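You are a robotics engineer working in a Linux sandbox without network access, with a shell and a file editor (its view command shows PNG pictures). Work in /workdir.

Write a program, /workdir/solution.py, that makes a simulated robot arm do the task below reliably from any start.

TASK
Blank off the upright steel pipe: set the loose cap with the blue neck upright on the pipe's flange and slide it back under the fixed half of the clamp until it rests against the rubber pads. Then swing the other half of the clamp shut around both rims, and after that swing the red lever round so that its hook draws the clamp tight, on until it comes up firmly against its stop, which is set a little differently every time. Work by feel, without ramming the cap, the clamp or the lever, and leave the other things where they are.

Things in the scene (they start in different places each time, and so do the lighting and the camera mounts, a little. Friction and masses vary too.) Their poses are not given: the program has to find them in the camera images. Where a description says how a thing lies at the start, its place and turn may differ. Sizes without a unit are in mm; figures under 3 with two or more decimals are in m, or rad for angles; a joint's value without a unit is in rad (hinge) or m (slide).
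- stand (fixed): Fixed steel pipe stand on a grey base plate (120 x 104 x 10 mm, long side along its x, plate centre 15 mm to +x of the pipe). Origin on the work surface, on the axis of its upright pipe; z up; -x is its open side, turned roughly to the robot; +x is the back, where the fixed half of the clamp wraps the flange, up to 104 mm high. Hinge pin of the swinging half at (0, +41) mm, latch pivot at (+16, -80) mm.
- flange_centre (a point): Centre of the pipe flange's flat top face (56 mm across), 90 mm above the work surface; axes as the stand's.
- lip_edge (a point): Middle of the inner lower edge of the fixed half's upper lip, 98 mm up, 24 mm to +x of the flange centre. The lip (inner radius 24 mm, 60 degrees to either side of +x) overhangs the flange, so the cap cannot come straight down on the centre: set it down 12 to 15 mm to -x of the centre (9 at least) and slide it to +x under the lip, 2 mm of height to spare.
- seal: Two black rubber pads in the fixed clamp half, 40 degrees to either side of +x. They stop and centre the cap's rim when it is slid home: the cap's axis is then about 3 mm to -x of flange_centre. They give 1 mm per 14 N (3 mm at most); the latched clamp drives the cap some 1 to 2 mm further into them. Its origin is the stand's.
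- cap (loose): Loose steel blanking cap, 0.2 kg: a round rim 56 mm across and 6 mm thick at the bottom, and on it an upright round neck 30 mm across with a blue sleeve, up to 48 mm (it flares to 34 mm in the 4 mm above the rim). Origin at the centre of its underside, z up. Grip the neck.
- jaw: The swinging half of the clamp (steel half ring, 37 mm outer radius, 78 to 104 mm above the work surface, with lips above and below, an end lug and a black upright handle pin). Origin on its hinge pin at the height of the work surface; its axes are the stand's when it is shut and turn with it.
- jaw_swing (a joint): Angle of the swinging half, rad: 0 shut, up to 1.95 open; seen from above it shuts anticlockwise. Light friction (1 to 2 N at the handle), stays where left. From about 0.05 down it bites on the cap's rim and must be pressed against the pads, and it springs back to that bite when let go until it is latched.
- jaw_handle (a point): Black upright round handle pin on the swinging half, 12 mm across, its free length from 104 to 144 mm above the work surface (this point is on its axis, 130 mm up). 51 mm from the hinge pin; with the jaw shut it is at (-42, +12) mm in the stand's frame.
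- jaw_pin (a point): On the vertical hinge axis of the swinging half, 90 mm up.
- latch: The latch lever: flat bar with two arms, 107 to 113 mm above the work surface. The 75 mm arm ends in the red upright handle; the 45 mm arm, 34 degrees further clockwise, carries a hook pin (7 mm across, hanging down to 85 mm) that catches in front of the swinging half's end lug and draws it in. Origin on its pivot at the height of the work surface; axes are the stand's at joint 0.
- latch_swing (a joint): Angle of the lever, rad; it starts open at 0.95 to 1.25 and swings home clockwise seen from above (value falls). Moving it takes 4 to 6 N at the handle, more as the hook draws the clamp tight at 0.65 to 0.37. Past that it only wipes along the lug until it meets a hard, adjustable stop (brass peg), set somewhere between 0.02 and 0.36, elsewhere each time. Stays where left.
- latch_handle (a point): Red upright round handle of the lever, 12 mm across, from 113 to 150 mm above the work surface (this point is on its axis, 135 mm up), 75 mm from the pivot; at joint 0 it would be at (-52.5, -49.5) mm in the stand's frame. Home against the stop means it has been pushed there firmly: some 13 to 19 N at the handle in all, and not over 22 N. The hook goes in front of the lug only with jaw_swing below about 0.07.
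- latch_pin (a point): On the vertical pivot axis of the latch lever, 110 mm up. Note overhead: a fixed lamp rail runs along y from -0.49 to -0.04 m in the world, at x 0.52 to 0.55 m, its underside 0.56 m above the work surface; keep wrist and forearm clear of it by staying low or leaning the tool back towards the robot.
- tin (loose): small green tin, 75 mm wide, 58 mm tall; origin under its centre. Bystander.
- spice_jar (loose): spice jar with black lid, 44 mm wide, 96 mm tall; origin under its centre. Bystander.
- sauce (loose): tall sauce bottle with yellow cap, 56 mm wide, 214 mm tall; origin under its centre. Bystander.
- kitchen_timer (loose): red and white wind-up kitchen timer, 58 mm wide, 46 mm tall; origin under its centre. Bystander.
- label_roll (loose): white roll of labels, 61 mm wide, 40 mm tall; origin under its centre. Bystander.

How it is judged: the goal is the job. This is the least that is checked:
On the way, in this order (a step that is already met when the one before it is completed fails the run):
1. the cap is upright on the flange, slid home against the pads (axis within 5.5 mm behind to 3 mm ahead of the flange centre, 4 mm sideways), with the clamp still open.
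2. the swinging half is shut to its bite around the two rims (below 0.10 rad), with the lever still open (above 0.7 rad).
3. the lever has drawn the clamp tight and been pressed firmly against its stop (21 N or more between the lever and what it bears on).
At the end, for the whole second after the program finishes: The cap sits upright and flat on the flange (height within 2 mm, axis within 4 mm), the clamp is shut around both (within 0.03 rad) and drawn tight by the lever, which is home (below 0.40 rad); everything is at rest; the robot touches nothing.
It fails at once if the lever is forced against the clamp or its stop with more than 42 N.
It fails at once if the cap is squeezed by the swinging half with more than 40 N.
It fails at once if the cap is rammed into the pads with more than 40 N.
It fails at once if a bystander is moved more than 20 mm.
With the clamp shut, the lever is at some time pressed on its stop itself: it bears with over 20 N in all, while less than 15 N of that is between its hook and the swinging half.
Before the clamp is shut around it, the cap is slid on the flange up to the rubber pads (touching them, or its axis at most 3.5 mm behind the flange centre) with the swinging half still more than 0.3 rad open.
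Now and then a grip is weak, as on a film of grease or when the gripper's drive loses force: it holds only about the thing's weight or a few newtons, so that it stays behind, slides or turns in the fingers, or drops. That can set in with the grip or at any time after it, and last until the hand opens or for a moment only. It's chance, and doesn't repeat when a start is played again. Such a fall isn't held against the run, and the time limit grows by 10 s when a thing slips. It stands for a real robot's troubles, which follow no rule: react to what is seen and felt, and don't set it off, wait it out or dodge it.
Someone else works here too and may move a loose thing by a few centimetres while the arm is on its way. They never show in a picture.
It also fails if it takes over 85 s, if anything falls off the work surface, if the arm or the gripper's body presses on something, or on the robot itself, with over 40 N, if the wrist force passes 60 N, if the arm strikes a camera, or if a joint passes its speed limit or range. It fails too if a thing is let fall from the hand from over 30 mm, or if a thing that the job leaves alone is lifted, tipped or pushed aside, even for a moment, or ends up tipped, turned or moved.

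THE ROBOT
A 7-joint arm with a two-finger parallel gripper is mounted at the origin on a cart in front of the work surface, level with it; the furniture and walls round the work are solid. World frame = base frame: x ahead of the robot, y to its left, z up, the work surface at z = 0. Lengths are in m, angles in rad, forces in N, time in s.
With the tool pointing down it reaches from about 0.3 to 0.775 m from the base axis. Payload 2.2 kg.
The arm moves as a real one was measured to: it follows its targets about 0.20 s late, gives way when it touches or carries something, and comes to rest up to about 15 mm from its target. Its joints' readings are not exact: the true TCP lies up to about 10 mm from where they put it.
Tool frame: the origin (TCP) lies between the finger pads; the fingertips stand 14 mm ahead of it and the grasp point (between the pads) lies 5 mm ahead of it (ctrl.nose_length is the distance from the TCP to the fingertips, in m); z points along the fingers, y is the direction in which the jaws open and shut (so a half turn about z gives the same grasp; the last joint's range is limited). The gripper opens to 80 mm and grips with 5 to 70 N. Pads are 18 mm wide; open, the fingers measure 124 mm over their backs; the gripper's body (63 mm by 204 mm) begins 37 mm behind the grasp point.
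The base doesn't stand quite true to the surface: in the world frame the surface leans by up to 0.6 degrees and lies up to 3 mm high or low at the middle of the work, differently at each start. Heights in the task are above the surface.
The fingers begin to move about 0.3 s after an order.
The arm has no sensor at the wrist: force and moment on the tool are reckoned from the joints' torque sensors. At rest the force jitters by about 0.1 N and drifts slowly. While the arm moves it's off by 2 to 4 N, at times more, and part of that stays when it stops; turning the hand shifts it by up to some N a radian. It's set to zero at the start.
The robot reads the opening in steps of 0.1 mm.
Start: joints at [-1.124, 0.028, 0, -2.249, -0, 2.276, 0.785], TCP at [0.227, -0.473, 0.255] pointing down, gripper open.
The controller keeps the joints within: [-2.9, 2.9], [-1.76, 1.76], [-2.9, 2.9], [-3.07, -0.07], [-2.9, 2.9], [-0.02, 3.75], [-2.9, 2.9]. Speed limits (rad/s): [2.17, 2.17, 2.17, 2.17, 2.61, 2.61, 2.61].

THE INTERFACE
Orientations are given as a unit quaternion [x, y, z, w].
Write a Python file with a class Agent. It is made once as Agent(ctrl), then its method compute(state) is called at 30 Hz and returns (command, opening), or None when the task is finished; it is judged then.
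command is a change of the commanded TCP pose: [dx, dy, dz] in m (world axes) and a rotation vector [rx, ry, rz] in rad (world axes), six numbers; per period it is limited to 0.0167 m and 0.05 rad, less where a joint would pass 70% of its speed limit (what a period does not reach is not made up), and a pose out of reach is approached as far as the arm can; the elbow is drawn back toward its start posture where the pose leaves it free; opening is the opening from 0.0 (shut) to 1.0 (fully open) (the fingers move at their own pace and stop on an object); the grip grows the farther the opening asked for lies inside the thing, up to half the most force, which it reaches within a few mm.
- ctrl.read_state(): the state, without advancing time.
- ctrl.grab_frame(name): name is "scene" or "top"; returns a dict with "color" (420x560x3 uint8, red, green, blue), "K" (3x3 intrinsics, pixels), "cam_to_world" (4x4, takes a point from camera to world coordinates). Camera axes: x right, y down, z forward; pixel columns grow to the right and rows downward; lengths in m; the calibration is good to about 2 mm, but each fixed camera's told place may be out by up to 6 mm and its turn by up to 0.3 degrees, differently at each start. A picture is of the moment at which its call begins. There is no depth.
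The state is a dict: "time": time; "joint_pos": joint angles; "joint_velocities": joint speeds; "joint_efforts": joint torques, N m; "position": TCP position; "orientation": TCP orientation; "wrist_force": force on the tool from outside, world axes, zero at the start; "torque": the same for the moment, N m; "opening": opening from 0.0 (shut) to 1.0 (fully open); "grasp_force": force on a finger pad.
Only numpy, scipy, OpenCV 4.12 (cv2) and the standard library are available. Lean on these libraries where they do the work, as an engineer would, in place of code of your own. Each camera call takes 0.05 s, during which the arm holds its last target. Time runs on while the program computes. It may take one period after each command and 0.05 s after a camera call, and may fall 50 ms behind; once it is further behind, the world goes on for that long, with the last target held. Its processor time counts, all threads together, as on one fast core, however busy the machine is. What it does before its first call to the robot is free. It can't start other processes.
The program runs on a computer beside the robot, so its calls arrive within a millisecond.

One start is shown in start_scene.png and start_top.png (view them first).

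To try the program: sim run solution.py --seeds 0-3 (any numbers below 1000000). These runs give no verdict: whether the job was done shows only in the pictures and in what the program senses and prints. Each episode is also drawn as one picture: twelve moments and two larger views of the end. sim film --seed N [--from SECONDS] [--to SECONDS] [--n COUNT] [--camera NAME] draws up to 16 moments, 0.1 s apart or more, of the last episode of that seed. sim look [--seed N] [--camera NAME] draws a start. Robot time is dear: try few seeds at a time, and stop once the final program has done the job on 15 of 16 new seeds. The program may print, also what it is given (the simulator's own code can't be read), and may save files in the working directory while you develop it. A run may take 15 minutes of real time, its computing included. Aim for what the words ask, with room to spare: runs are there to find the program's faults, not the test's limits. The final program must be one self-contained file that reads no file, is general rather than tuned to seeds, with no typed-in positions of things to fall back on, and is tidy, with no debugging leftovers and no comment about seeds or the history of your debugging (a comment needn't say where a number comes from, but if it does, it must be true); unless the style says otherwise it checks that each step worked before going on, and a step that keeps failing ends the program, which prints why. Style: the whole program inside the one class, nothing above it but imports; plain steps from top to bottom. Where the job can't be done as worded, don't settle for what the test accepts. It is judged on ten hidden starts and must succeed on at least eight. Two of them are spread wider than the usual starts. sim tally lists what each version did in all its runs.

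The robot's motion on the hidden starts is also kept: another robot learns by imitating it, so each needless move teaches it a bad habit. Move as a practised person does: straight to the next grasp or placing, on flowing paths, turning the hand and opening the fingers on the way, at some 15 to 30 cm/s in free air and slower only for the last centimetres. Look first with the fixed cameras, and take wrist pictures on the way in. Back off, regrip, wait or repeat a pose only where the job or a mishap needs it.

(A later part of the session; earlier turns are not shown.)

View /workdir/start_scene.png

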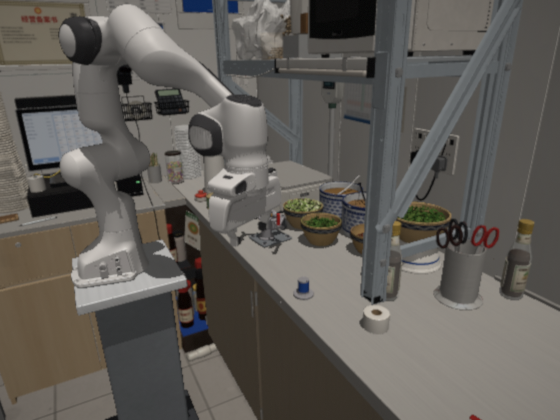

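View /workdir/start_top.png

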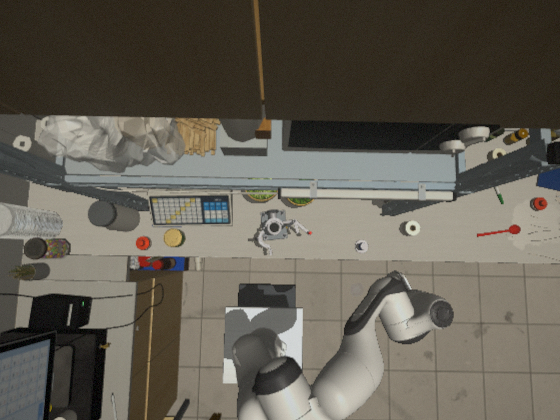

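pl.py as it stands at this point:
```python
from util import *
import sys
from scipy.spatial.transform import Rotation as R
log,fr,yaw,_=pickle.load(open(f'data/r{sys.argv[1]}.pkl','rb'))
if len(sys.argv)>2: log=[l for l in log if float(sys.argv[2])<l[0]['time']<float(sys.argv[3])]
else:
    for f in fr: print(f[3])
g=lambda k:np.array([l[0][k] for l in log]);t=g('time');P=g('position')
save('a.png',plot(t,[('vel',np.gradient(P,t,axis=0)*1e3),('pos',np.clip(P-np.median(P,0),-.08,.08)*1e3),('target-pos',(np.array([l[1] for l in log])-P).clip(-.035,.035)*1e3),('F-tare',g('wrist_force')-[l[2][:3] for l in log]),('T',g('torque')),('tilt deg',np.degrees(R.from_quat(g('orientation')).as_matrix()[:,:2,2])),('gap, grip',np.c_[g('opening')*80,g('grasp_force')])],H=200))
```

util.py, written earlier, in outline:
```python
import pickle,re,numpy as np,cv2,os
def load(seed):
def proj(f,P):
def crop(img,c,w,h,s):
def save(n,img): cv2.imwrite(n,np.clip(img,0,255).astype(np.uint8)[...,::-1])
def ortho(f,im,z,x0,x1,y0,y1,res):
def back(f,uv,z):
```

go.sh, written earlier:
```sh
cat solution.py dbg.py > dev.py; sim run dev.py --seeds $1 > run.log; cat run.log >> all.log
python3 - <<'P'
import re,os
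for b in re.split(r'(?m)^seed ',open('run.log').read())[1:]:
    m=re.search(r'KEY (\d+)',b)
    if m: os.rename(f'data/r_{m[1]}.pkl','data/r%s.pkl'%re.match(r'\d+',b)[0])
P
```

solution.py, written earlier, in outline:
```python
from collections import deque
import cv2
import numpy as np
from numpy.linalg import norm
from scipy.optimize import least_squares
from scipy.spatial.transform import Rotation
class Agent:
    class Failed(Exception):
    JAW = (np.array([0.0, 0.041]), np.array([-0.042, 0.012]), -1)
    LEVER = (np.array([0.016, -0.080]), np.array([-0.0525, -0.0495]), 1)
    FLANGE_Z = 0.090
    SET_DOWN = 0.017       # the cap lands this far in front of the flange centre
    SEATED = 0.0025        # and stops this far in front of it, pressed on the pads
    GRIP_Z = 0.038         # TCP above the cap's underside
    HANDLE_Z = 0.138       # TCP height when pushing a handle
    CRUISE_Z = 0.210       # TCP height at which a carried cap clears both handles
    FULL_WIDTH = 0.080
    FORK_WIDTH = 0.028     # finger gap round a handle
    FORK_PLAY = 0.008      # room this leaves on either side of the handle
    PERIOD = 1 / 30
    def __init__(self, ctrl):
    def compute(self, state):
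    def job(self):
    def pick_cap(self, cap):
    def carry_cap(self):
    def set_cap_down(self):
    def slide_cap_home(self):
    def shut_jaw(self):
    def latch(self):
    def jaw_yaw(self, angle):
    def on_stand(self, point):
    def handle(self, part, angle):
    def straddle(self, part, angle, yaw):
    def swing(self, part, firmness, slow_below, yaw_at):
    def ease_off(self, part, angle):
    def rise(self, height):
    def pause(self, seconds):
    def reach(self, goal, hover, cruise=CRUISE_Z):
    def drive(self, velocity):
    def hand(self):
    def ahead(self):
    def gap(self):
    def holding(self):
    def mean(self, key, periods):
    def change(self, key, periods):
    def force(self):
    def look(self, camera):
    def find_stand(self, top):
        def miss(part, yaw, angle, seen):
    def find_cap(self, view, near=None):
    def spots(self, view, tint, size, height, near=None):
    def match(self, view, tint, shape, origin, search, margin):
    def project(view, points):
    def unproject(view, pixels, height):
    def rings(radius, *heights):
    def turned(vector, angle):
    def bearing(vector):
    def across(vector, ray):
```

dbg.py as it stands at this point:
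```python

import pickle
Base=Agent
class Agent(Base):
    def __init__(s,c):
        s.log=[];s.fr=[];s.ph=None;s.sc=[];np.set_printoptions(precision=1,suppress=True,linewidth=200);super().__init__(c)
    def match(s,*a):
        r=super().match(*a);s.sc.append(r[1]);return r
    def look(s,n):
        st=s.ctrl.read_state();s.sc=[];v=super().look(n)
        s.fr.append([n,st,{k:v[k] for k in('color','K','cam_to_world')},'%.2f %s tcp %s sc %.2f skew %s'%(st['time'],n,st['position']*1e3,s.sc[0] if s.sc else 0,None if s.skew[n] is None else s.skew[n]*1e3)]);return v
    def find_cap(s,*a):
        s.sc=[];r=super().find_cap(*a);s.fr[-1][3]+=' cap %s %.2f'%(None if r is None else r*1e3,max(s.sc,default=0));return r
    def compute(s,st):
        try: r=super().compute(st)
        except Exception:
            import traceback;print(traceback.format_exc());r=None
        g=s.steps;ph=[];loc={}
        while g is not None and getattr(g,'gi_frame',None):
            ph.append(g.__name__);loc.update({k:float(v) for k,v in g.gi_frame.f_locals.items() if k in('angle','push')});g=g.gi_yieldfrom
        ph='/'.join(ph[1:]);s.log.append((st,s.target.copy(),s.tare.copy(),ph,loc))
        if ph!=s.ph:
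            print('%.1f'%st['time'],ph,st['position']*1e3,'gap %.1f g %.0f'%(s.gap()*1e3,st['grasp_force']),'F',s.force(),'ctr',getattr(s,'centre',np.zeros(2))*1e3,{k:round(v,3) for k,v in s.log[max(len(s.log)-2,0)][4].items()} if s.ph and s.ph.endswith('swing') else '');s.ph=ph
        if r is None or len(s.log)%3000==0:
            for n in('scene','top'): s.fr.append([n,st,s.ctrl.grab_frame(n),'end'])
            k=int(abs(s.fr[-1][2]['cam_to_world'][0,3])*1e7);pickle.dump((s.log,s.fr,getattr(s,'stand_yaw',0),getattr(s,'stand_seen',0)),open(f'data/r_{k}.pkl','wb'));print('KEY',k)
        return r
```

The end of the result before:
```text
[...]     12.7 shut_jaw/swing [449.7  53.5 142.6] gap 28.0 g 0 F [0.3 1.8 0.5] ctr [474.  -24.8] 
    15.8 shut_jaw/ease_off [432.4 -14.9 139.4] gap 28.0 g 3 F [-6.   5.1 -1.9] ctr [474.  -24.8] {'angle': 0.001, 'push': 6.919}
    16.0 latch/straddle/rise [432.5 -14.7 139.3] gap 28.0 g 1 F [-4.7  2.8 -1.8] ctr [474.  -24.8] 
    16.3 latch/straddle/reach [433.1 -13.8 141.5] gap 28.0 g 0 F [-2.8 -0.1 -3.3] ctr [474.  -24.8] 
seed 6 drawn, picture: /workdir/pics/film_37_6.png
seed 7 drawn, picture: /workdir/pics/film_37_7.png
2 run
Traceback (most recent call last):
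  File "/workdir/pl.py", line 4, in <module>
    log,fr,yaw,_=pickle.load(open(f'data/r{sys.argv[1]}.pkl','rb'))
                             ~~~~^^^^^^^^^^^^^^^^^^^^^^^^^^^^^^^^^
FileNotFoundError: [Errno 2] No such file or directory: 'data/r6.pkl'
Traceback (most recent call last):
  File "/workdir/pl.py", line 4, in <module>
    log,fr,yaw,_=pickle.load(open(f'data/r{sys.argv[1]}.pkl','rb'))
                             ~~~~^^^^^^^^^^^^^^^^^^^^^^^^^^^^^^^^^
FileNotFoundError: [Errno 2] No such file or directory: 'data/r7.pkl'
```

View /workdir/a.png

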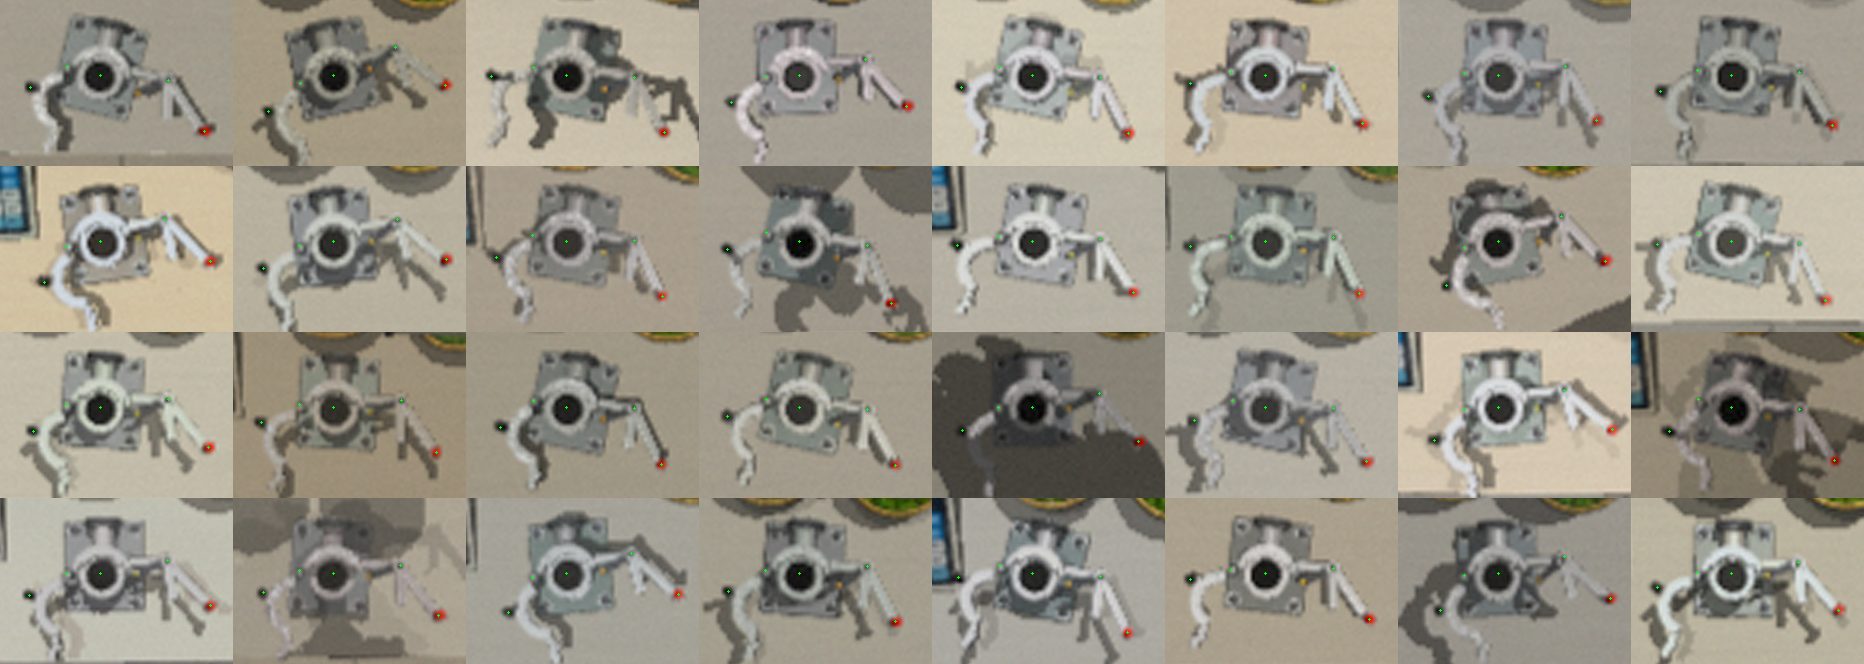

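```bash
cd /workdir; sim film --seed 6 --from 6 --to 17.2 --n 16
```

View /workdir/pics/film_37_6.png

```text
picture: /workdir/pics/part_0_6.png
```

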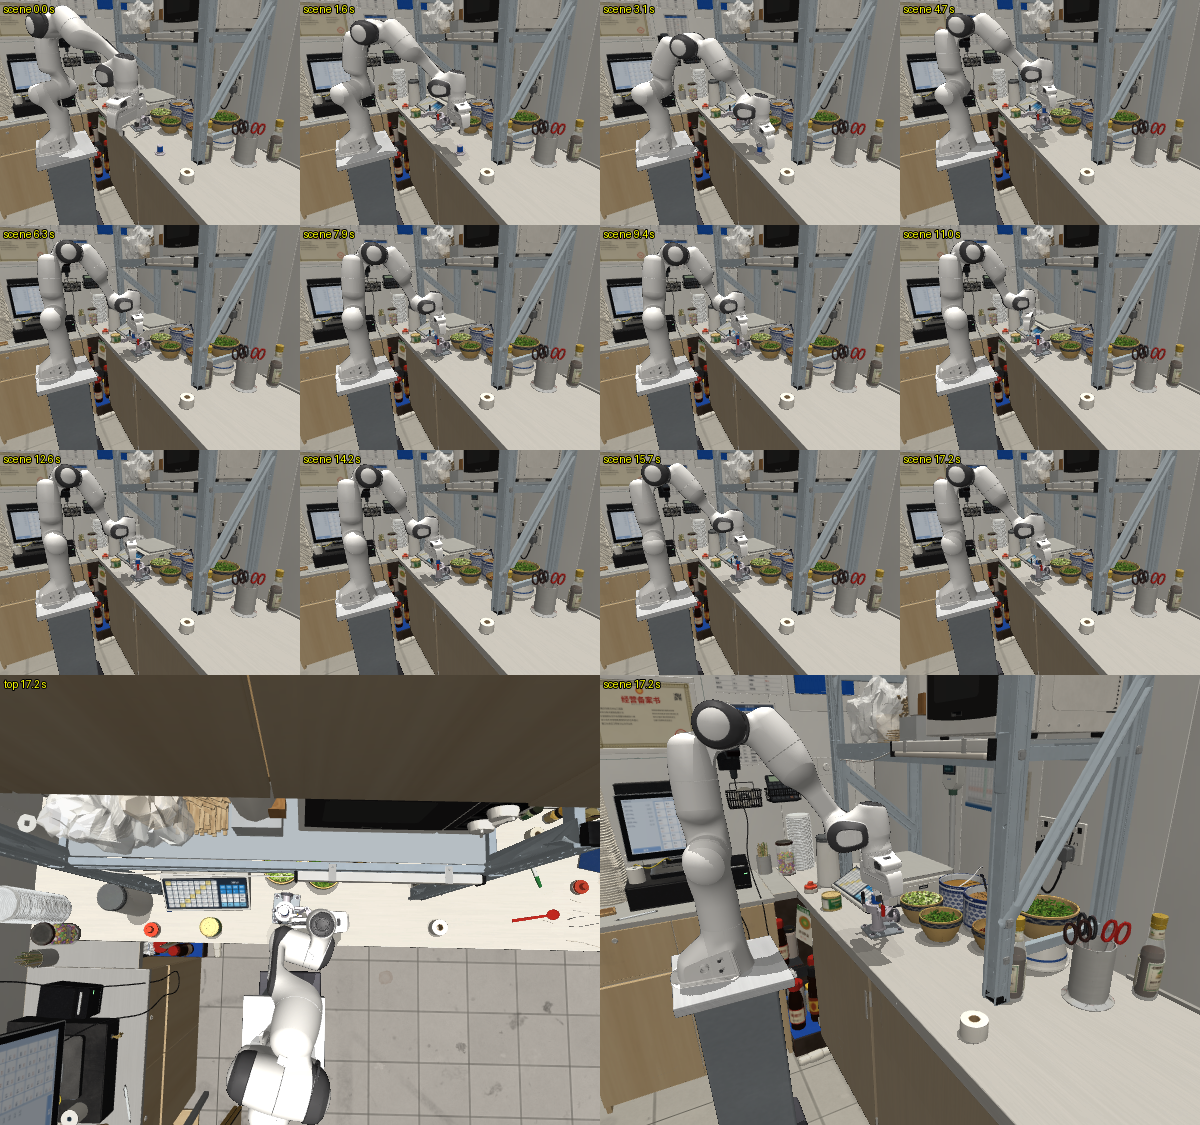

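```bash
cd /workdir; sim film --seed 6 --from 16.2 --to 17.2 --n 2; python3 - <<'E'
import cv2,numpy as np
a=cv2.imread('pics/film_37_6.png');b=cv2.imread('pics/film_37_7.png');print(cv2.imread('pics/part_0_6.png').shape)
z=lambda i:cv2.resize(i,None,fx=7,fy=7,interpolation=cv2.INTER_CUBIC)
cv2.imwrite('b.png',np.vstack([np.hstack([z(i[860:950,830:940]),z(i[875:965,250:360])]) for i in(a,b)]))
E
```

View /workdir/b.png

```text
picture: /workdir/pics/part_1_6.png
(900, 1200, 3)
```

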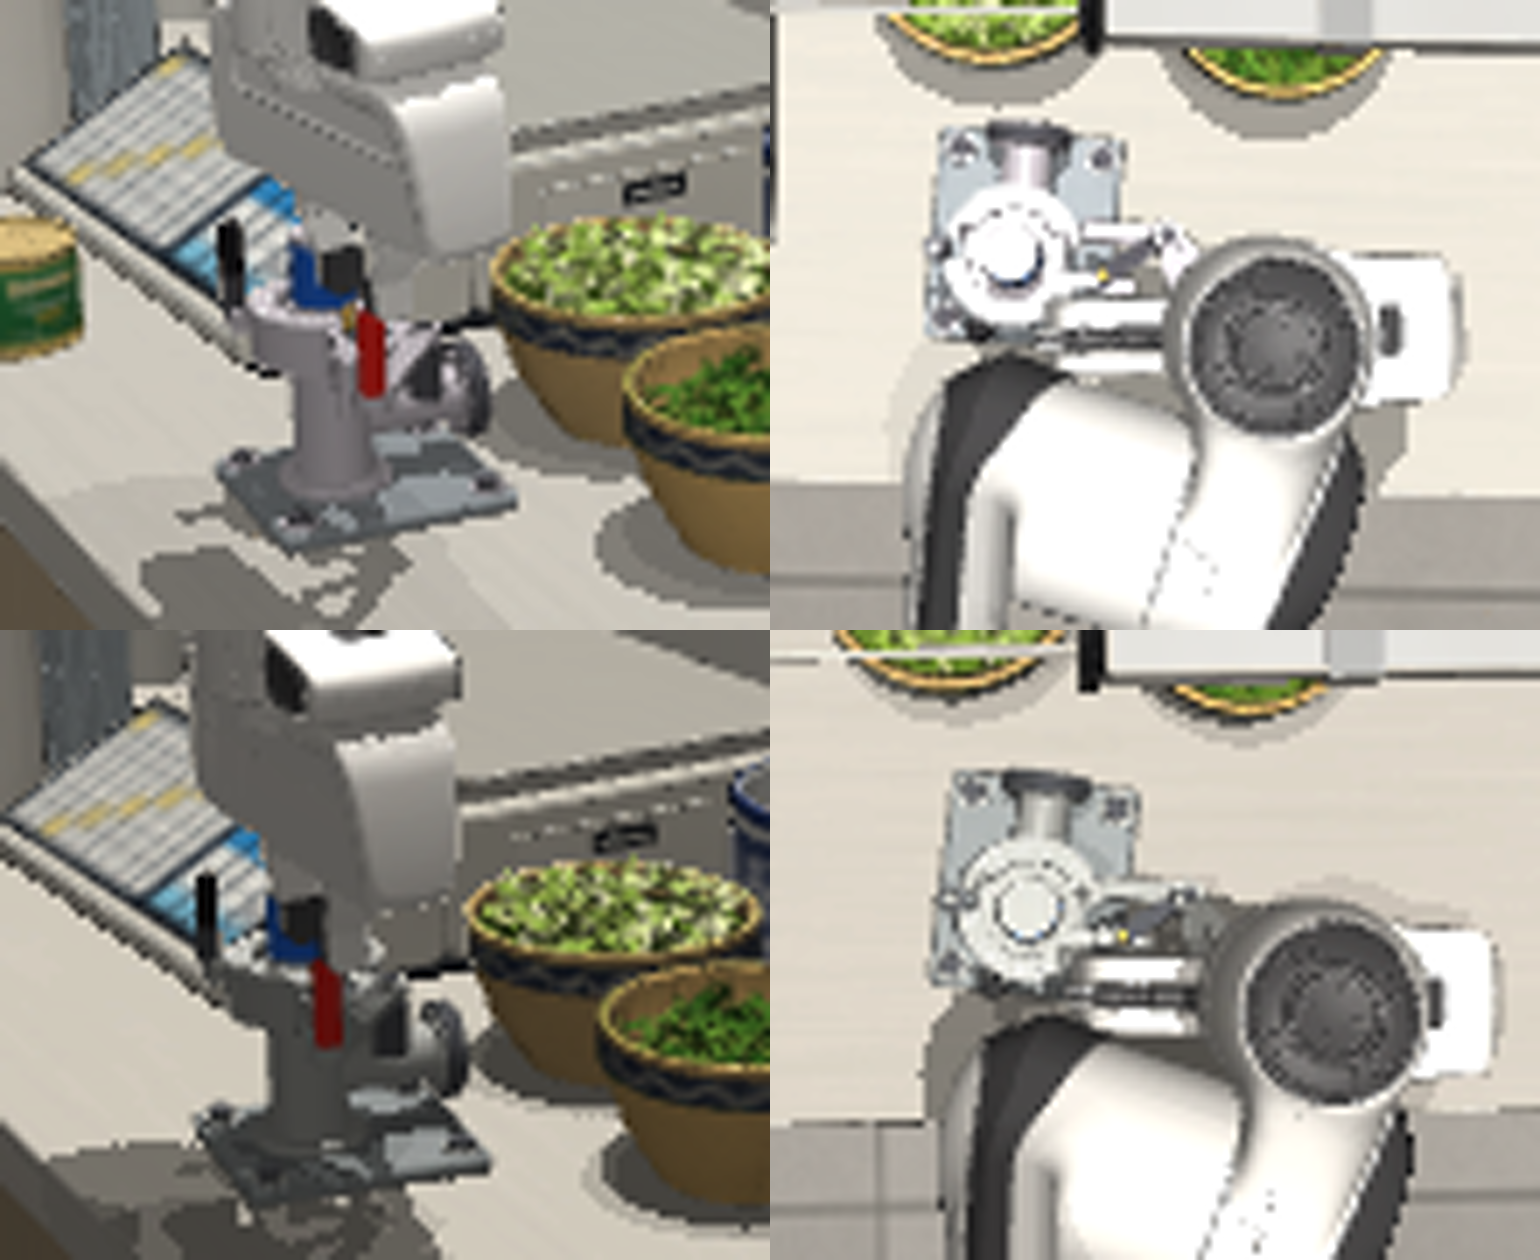

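```bash
cd /workdir; sed -i "s/        g=s.steps;ph=\[\];loc={}/        if norm(st['wrist_force'])>38: r=None;print('DEV ABORT force')\n&/" dbg.py; sh go.sh 6-7; python3 pl.py 6; python3 pl.py 7
```

View /workdir/a.png

```text
0.00 top tcp [ 226.9 -473.6  255. ] sc 0.85 skew [ 0.8 -5.9  0. ] cap [ 440.1 -350.5    0. ] 0.92
0.15 scene tcp [ 226.9 -473.6  255. ] sc 0.90 skew [0.9 0.5 2. ] cap [ 445.9 -332.4    0. ] 0.92
0.23 scene tcp [ 226.9 -473.6  255. ] sc 0.90 skew [0.9 0.5 2. ] cap [ 445.9 -332.4    0. ] 0.92
0.48 top tcp [ 234.8 -468.1  251.2] sc 0.84 skew [ 0.1 -5.9  0. ] cap [ 440.1 -351.5    0. ] 0.92
0.73 scene tcp [ 289.1 -433.9  224.9] sc 0.93 skew [-1.6  1.8  2.3] cap [ 445.3 -333.6    0. ] 0.92
0.98 top tcp [ 342.7 -397.2  211.6] sc 0.86 skew [ 0.8 -4.8  0. ]
1.23 scene tcp [ 388.3 -367.7  211.9] sc 0.53 skew [-1.6  1.8  2.3] cap [ 445.3 -333.6    0. ] 0.93
1.48 top tcp [ 417.8 -353.6  185.3] sc 0.88 skew [ 0.8 -2.9  0. ]
1.73 scene tcp [ 428.4 -352.1  144.2] sc 0.91 skew [-5.3  4.5  3.2] cap [ 445.9 -332.4    0. ] 0.93
1.98 top tcp [ 435.5 -350.5  107. ] sc 0.90 skew [ 0.8 -2.3  0. ]
5.03 top tcp [455.5 -69.3 205.2] sc 0.83 skew [ 0.8 -2.8  0. ]
5.65 top tcp [450.8  -7.6 166.1] sc 0.83 skew [ 0.8 -1.4  0. ]
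end
end
0.00 top tcp [ 226.9 -473.6  255. ] sc 0.84 skew [ 1.2 -3.3  0. ] cap [408.9 272.1   0. ] 0.82
0.17 scene tcp [ 226.9 -473.6  255. ] sc 0.89 skew [-1.  -0.6 -2.6] cap None 0.00
1.66 top tcp [ 308.8 -153.1  211.7] sc 0.78 skew [-0.  -2.7  0. ] cap [408.9 272.1   0. ] 0.85
1.91 scene tcp [321.1 -91.8 212. ] sc 0.91 skew [-6.8  2.  -1.1] cap [410.7 281.2   0. ] 0.89
2.16 top tcp [332.3 -31.1 211. ] sc 0.67 skew [-0.  -0.7  0. ] cap [408.8 271.    0. ] 0.83
2.41 scene tcp [341.   25.9 212.5] sc 0.97 skew [-6.7  1.6 -2.1] cap [410.7 281.2   0. ] 0.89
2.66 top tcp [354.7  83.8 215.5] sc 0.80 skew [-0.  -1.3  0. ]
2.91 scene tcp [371.2 143.5 214.4] sc 0.96 skew [-6.4  1.4 -2.3] cap [410.7 281.2   0. ] 0.89
3.16 top tcp [390.4 199.3 212. ] sc 0.72 skew [ 1.3 -1.3 -0. ]
3.41 scene tcp [405.9 242.6 194. ] sc 0.96 skew [-7.8  1.9 -2.4] cap [410.8 284.7   0. ] 0.91
3.66 top tcp [412.7 258.8 153.8] sc 0.85 skew [-0.  0.  0.]
3.91 scene tcp [415.1 264.6 113.6] sc 0.96 skew [-8.   1.8 -2.4] cap [410.8 284.7   0. ] 0.92
6.72 top tcp [438.   53.9 201.5] sc 0.80 skew [ 1.4 -0.   0. ]
7.44 top tcp [439.   -7.4 160.9] sc 0.84 skew [ 2.1 -0.7  0. ]
end
end
```

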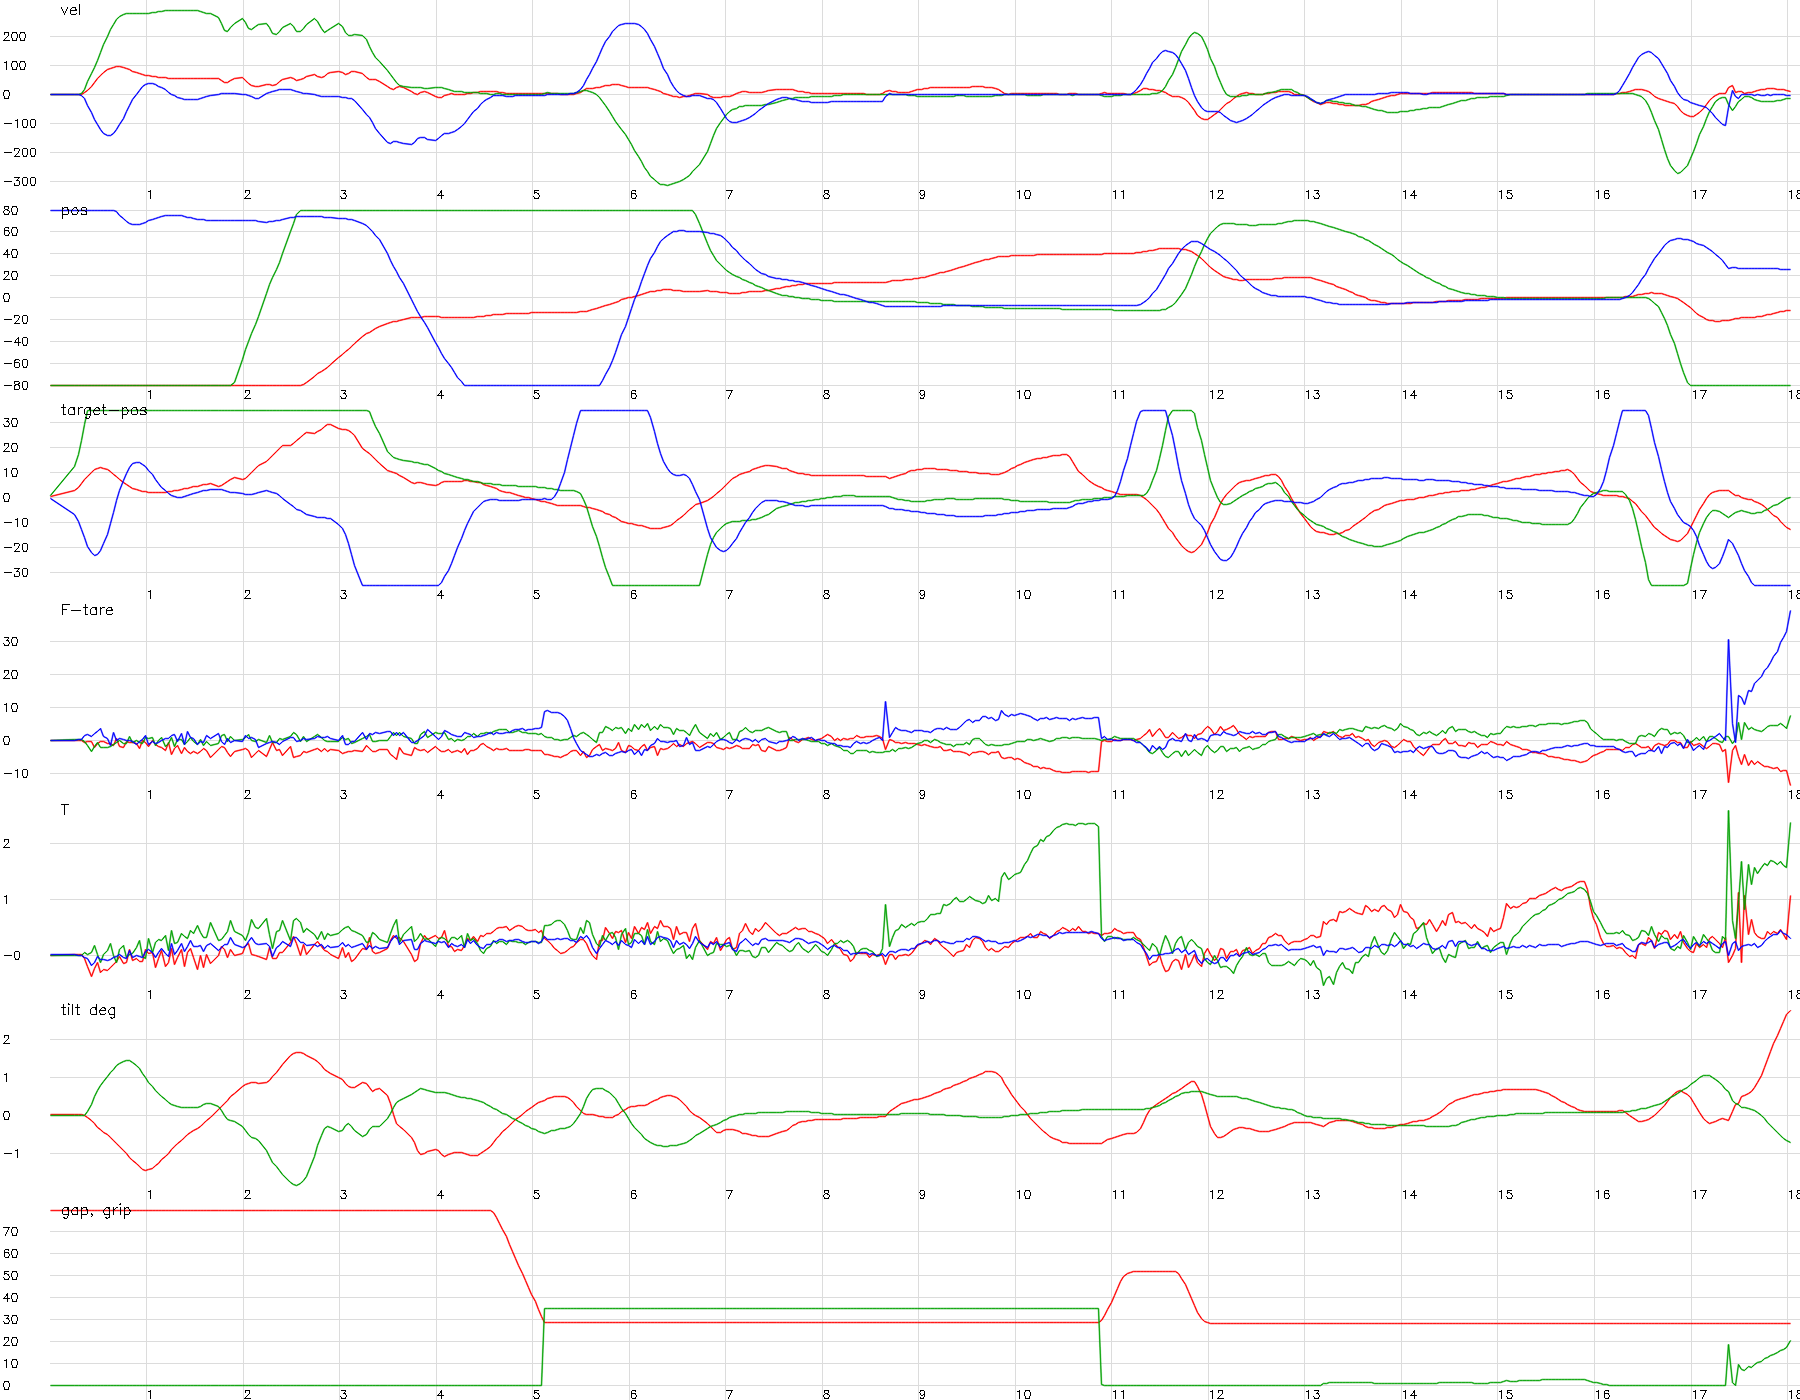

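```bash
cd /workdir; python3 - <<'E'
from util import *
from solution import Agent
np.set_printoptions(precision=1,suppress=True,linewidth=200)
class C:
    def __init__(s,k): s.fr,s.st=pickle.load(open(f'data/s{k}.pkl','rb'))
    def read_state(s): return s.st
    def grab_frame(s,n): return s.fr[n][0]
S=[]
for k in range(32):
    a=Agent(C(k));top=a.look('top');a.look('scene')
    if a.skew['scene'] is not None:S.append(np.r_[a.skew['top'][:2],a.skew['scene']]*1e3)
    if k in(6,7):
        a.find_stand(top);a.centre=np.array([[.4864,.0002],[.474,-.0248]][k-6]);print('goal',a.on_stand(a.handle(a.LEVER,a.lever_angle))*1e3,a.on_stand(a.handle(a.JAW,a.jaw_angle))*1e3)
        log,fr,*_=pickle.load(open(f'data/r{k}.pkl','rb'))
        for l in log[-36:-14:2]:print(l[0]['position']*1e3,l[1]*1e3,l[0]['wrist_force'])
S=np.array(S);print(S.mean(0),S.std(0));print(np.corrcoef(S.T).round(2)*10); d=(S[:,2:4]-S[:,:2])@[.93,-.36];print(d,d.mean(),d.std())
from scipy.spatial.transform import Rotation as R
r=[]
for k in(6,7):
  fr=[f for f in pickle.load(open(f'data/r{k}.pkl','rb'))[1] if f[0]=='scene']
  for n,st,f,_ in [fr[0]]+fr[-3:]:
    M=R.from_quat(st['orientation']).as_matrix();p=st['position'];c=proj(f,p-[0,0,.02])[0];w=60;s=8
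    im=crop(f['color'],c,w,w,s)
    for sg in(-1,1):
        q=(proj(f,[p+M@[x,sg*.04*st['opening'],.005+z] for x,z in((-.009,-.009),(-.009,.009),(.009,.009),(.009,-.009))])-c+w/2)*s;cv2.polylines(im,[q.astype(np.int32)],True,(0,255,0))
    r.append(im)
save('b.png',np.vstack([np.hstack(r[:4]),np.hstack(r[4:])]))
E
```

View /workdir/b.png

```text
goal [ 432.3 -117.9] [460.9  83.7]
[451.2  -1.  182.3] [439.1 -52.  198.2] [-4.6  0.3 -0.9]
[450.5 -11.  189.6] [436.4 -67.4 195. ] [-4.1  2.8  2.1]
[449.8 -25.4 194.4] [433.7 -80.7 191.5] [-4.5  3.1  0.8]
[448.2 -42.7 195.9] [431.  -91.6 187.6] [-5.9  0.4  1.9]
[444.9 -60.3 194.9] [429.2 -98.6 184. ] [-5.4  0.8  1.1]
[440.1 -76.2 192.8] [ 428.5 -102.2  179.8] [-5.2  0.4  1.5]
[435.2 -88.8 190.3] [ 428.7 -104.3  171.5] [-3.3  1.2  0.7]
[431.4 -97.4 187.5] [ 429.8 -105.1  161.5] [-5.3  1.1 -1.1]
[ 429.5 -102.1  183.9] [ 430.9 -106.   154. ] [-3.  -0.8  0.6]
[ 428.9 -103.9  178.5] [ 431.8 -107.4  149.6] [-4.1 -0.7  1.1]
[ 428.9 -104.3  171.4] [ 432.5 -109.3  148.4] [-7.3 -1.5  4.7]
goal [ 414.3 -145.8] [454.5  59.9]
[431.4 -65.  195.2] [ 413.9 -114.9  188.3] [-1.1  3.   0.2]
[427.8 -82.9 194.6] [ 411.7 -123.   184.8] [-2.6  2.5 -0.5]
[422.9 -99.  193.2] [ 410.8 -127.4  181.6] [-1.   0.4  0.5]
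[ 418.  -112.1  191. ] [ 410.8 -130.3  175.3] [-1.8  1.9 -0.3]
[ 413.9 -121.3  188.5] [ 411.6 -131.8  165.7] [-2.5  2.1 -1.1]
[ 411.6 -126.8  185.5] [ 412.6 -133.1  158.1] [-2.4  2.1  1.7]
[ 410.9 -129.4  181.1] [ 413.4 -134.7  153.2] [-1.5  1.5  3.1]
[ 411.  -130.4  175. ] [ 413.8 -136.7  151.3] [-4.1  0.4  2.8]
[ 411.3 -131.   167.9] [ 414.1 -138.9  151.2] [-13.4   2.   32.6]
[ 413.2 -134.6  168.9] [ 414.1 -140.7  148. ] [-2.1  1.2  1.3]
[ 413.9 -136.3  168.1] [ 413.7 -141.7  141.8] [-7.7  1.3 15. ]
[-0.1 -0.6 -0.2 -0.4 -1.1] [3.3 3.7 2.9 1.5 2.6]
[[10.   0.3  1.9  1.   3.4]
 [ 0.3 10.  -1.4  1.1 -0.2]
 [ 1.9 -1.4 10.  -6.7  2.9]
 [ 1.   1.1 -6.7 10.   5.1]
 [ 3.4 -0.2  2.9  5.1 10. ]]
[-0.3  8.  -7.1 -5.   2.6  3.2 -2.2 -2.8  3.1 -7.1  0.8  0.4  4.  -2.9 -2.3  1.2  5.2  5.1  3.  -7.4 -1.4 -2.4 -1.7  0.   1.8  1.2 -4.7 -0.5  5.3  5.3 -6.9] -0.14361200201988653 4.092518623113296
```

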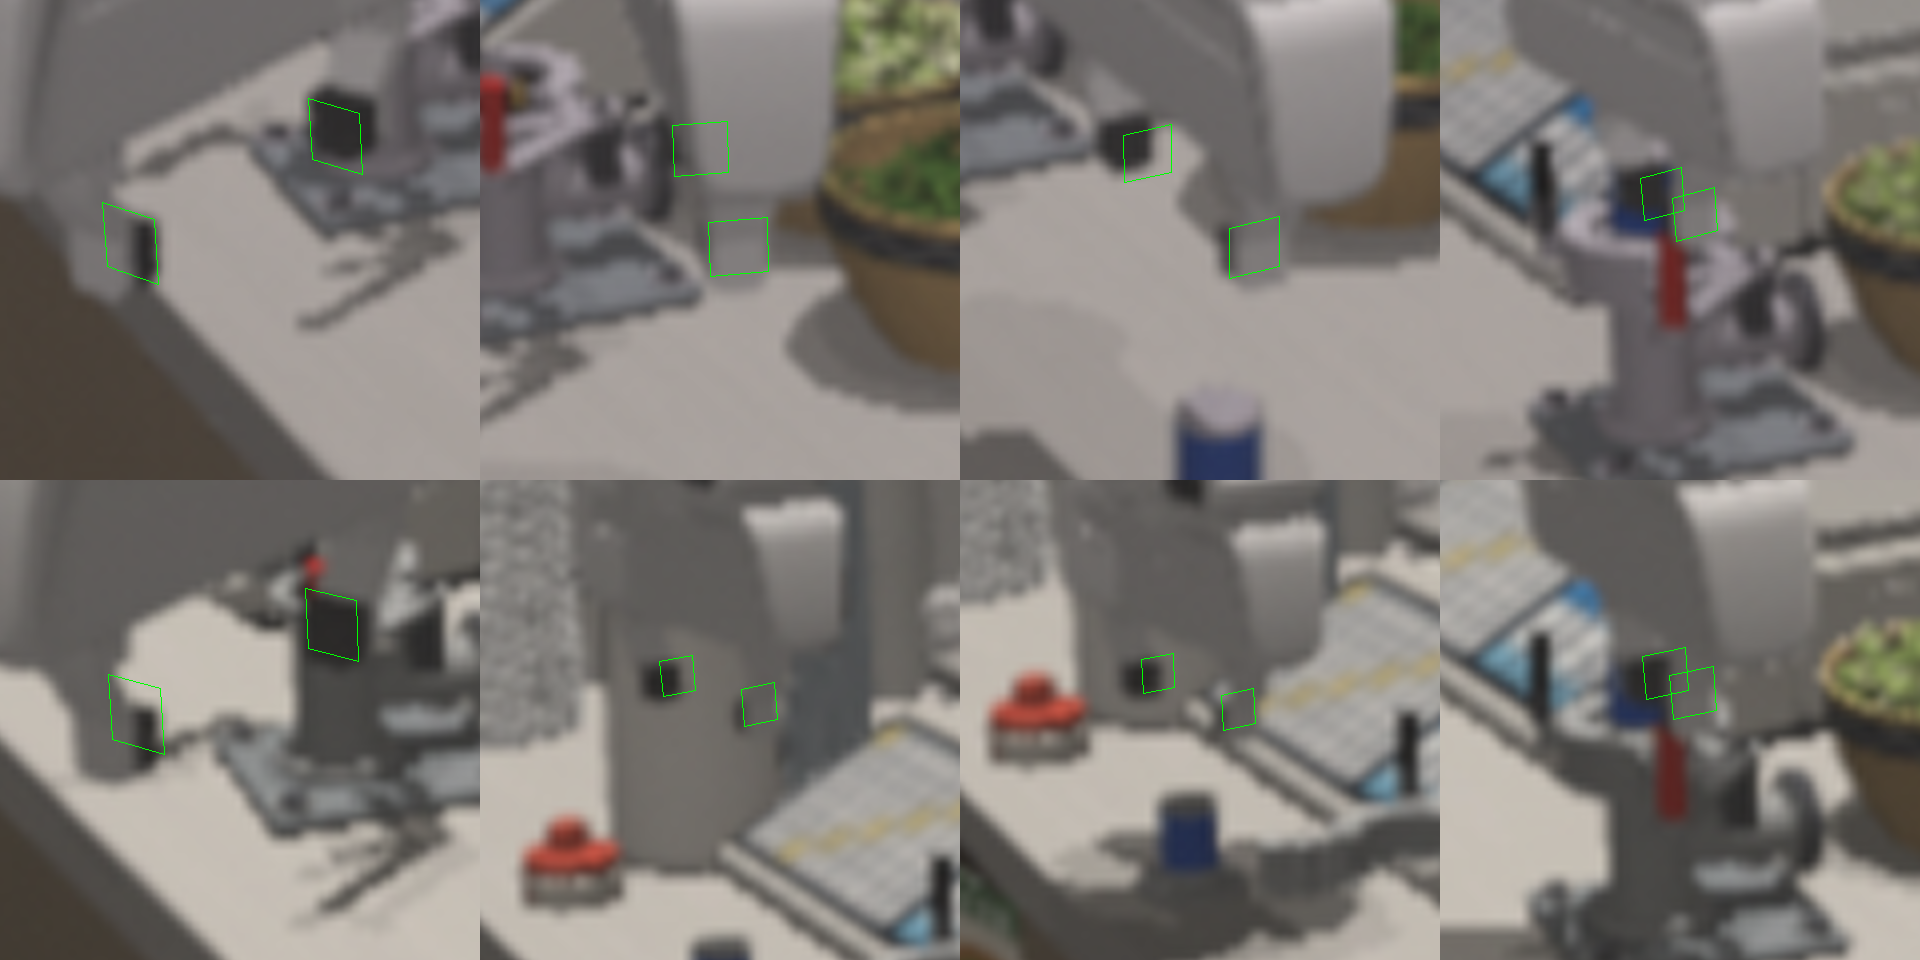

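```bash
cd /workdir; cat > fit.py <<'E'
from util import *
from scipy.optimize import least_squares
from scipy.signal import lsim
np.set_printoptions(precision=3,suppress=True,linewidth=200)
D=[]
for n in('r6','r7','p_L','p_R'):
    log=pickle.load(open(f'data/{n}.pkl','rb'))[0][:-25]
    t=np.array([l[0]['time'] for l in log]);P=np.array([l[0]['position'] for l in log]);C=np.array([l[1][:3] for l in log]);D.append((t[1:],P[1:],C[:-1]))
for ax in range(3):
    A=[];b=[]
    for t,P,C in D:
        X=np.array([np.interp(t-k/30,t,C[:,ax]) for k in range(0,18)]).T;A.append(X[4:]-X[:-4]);b.append(P[4:,ax]-P[:-4,ax])
    A=np.vstack(A);b=np.hstack(b);L=np.diff(np.eye(18),2,axis=0)*.05
    w=np.linalg.lstsq(np.r_[A,L],np.r_[b,np.zeros(16)],rcond=None)[0];print(ax,w,w.sum())
    for nm,f,x0 in(('box',lambda x,t,c:np.mean([np.interp(t-d,t,c) for d in np.linspace(*x,6)],0),[.1,.3]),):
        def res(x):
            o=[]
            for t,P,C in D: e=P[:,ax]-f(x,t,C[:,ax]);o.append(e[4:]-e[:-4])
            return np.hstack(o)*1e3
        r=least_squares(res,x0);print(nm,r.x,r.fun.std())
t,P,C=D[1]
save('a.png',plot(t,[(str(x),1e3*(P-np.array([f(x,t,c) for c in C.T]).T)) for x in([.06,.34],[.08,.36],[.1,.38])],H=300))
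E
python3 fit.py
```

View /workdir/a.png

```text
0 [-0.029 -0.002  0.031  0.073  0.115  0.146  0.156  0.144  0.117  0.086  0.06   0.042  0.03   0.023  0.016 -0.001 -0.029 -0.062] 0.9167724609456367
box [0.11  0.312] 1.4507827224213585
1 [-0.048 -0.004  0.042  0.089  0.129  0.155  0.166  0.162  0.144  0.113  0.076  0.044  0.026  0.019  0.014 -0.003 -0.039 -0.09 ] 0.996583072064696
box [0.123 0.288] 1.0986592837308977
2 [-0.049 -0.013  0.021  0.053  0.086  0.116  0.139  0.148  0.144  0.127  0.101  0.072  0.052  0.045  0.041  0.02  -0.029 -0.102] 0.9688924095239615
box [0.152 0.343] 1.1024423915922865
```

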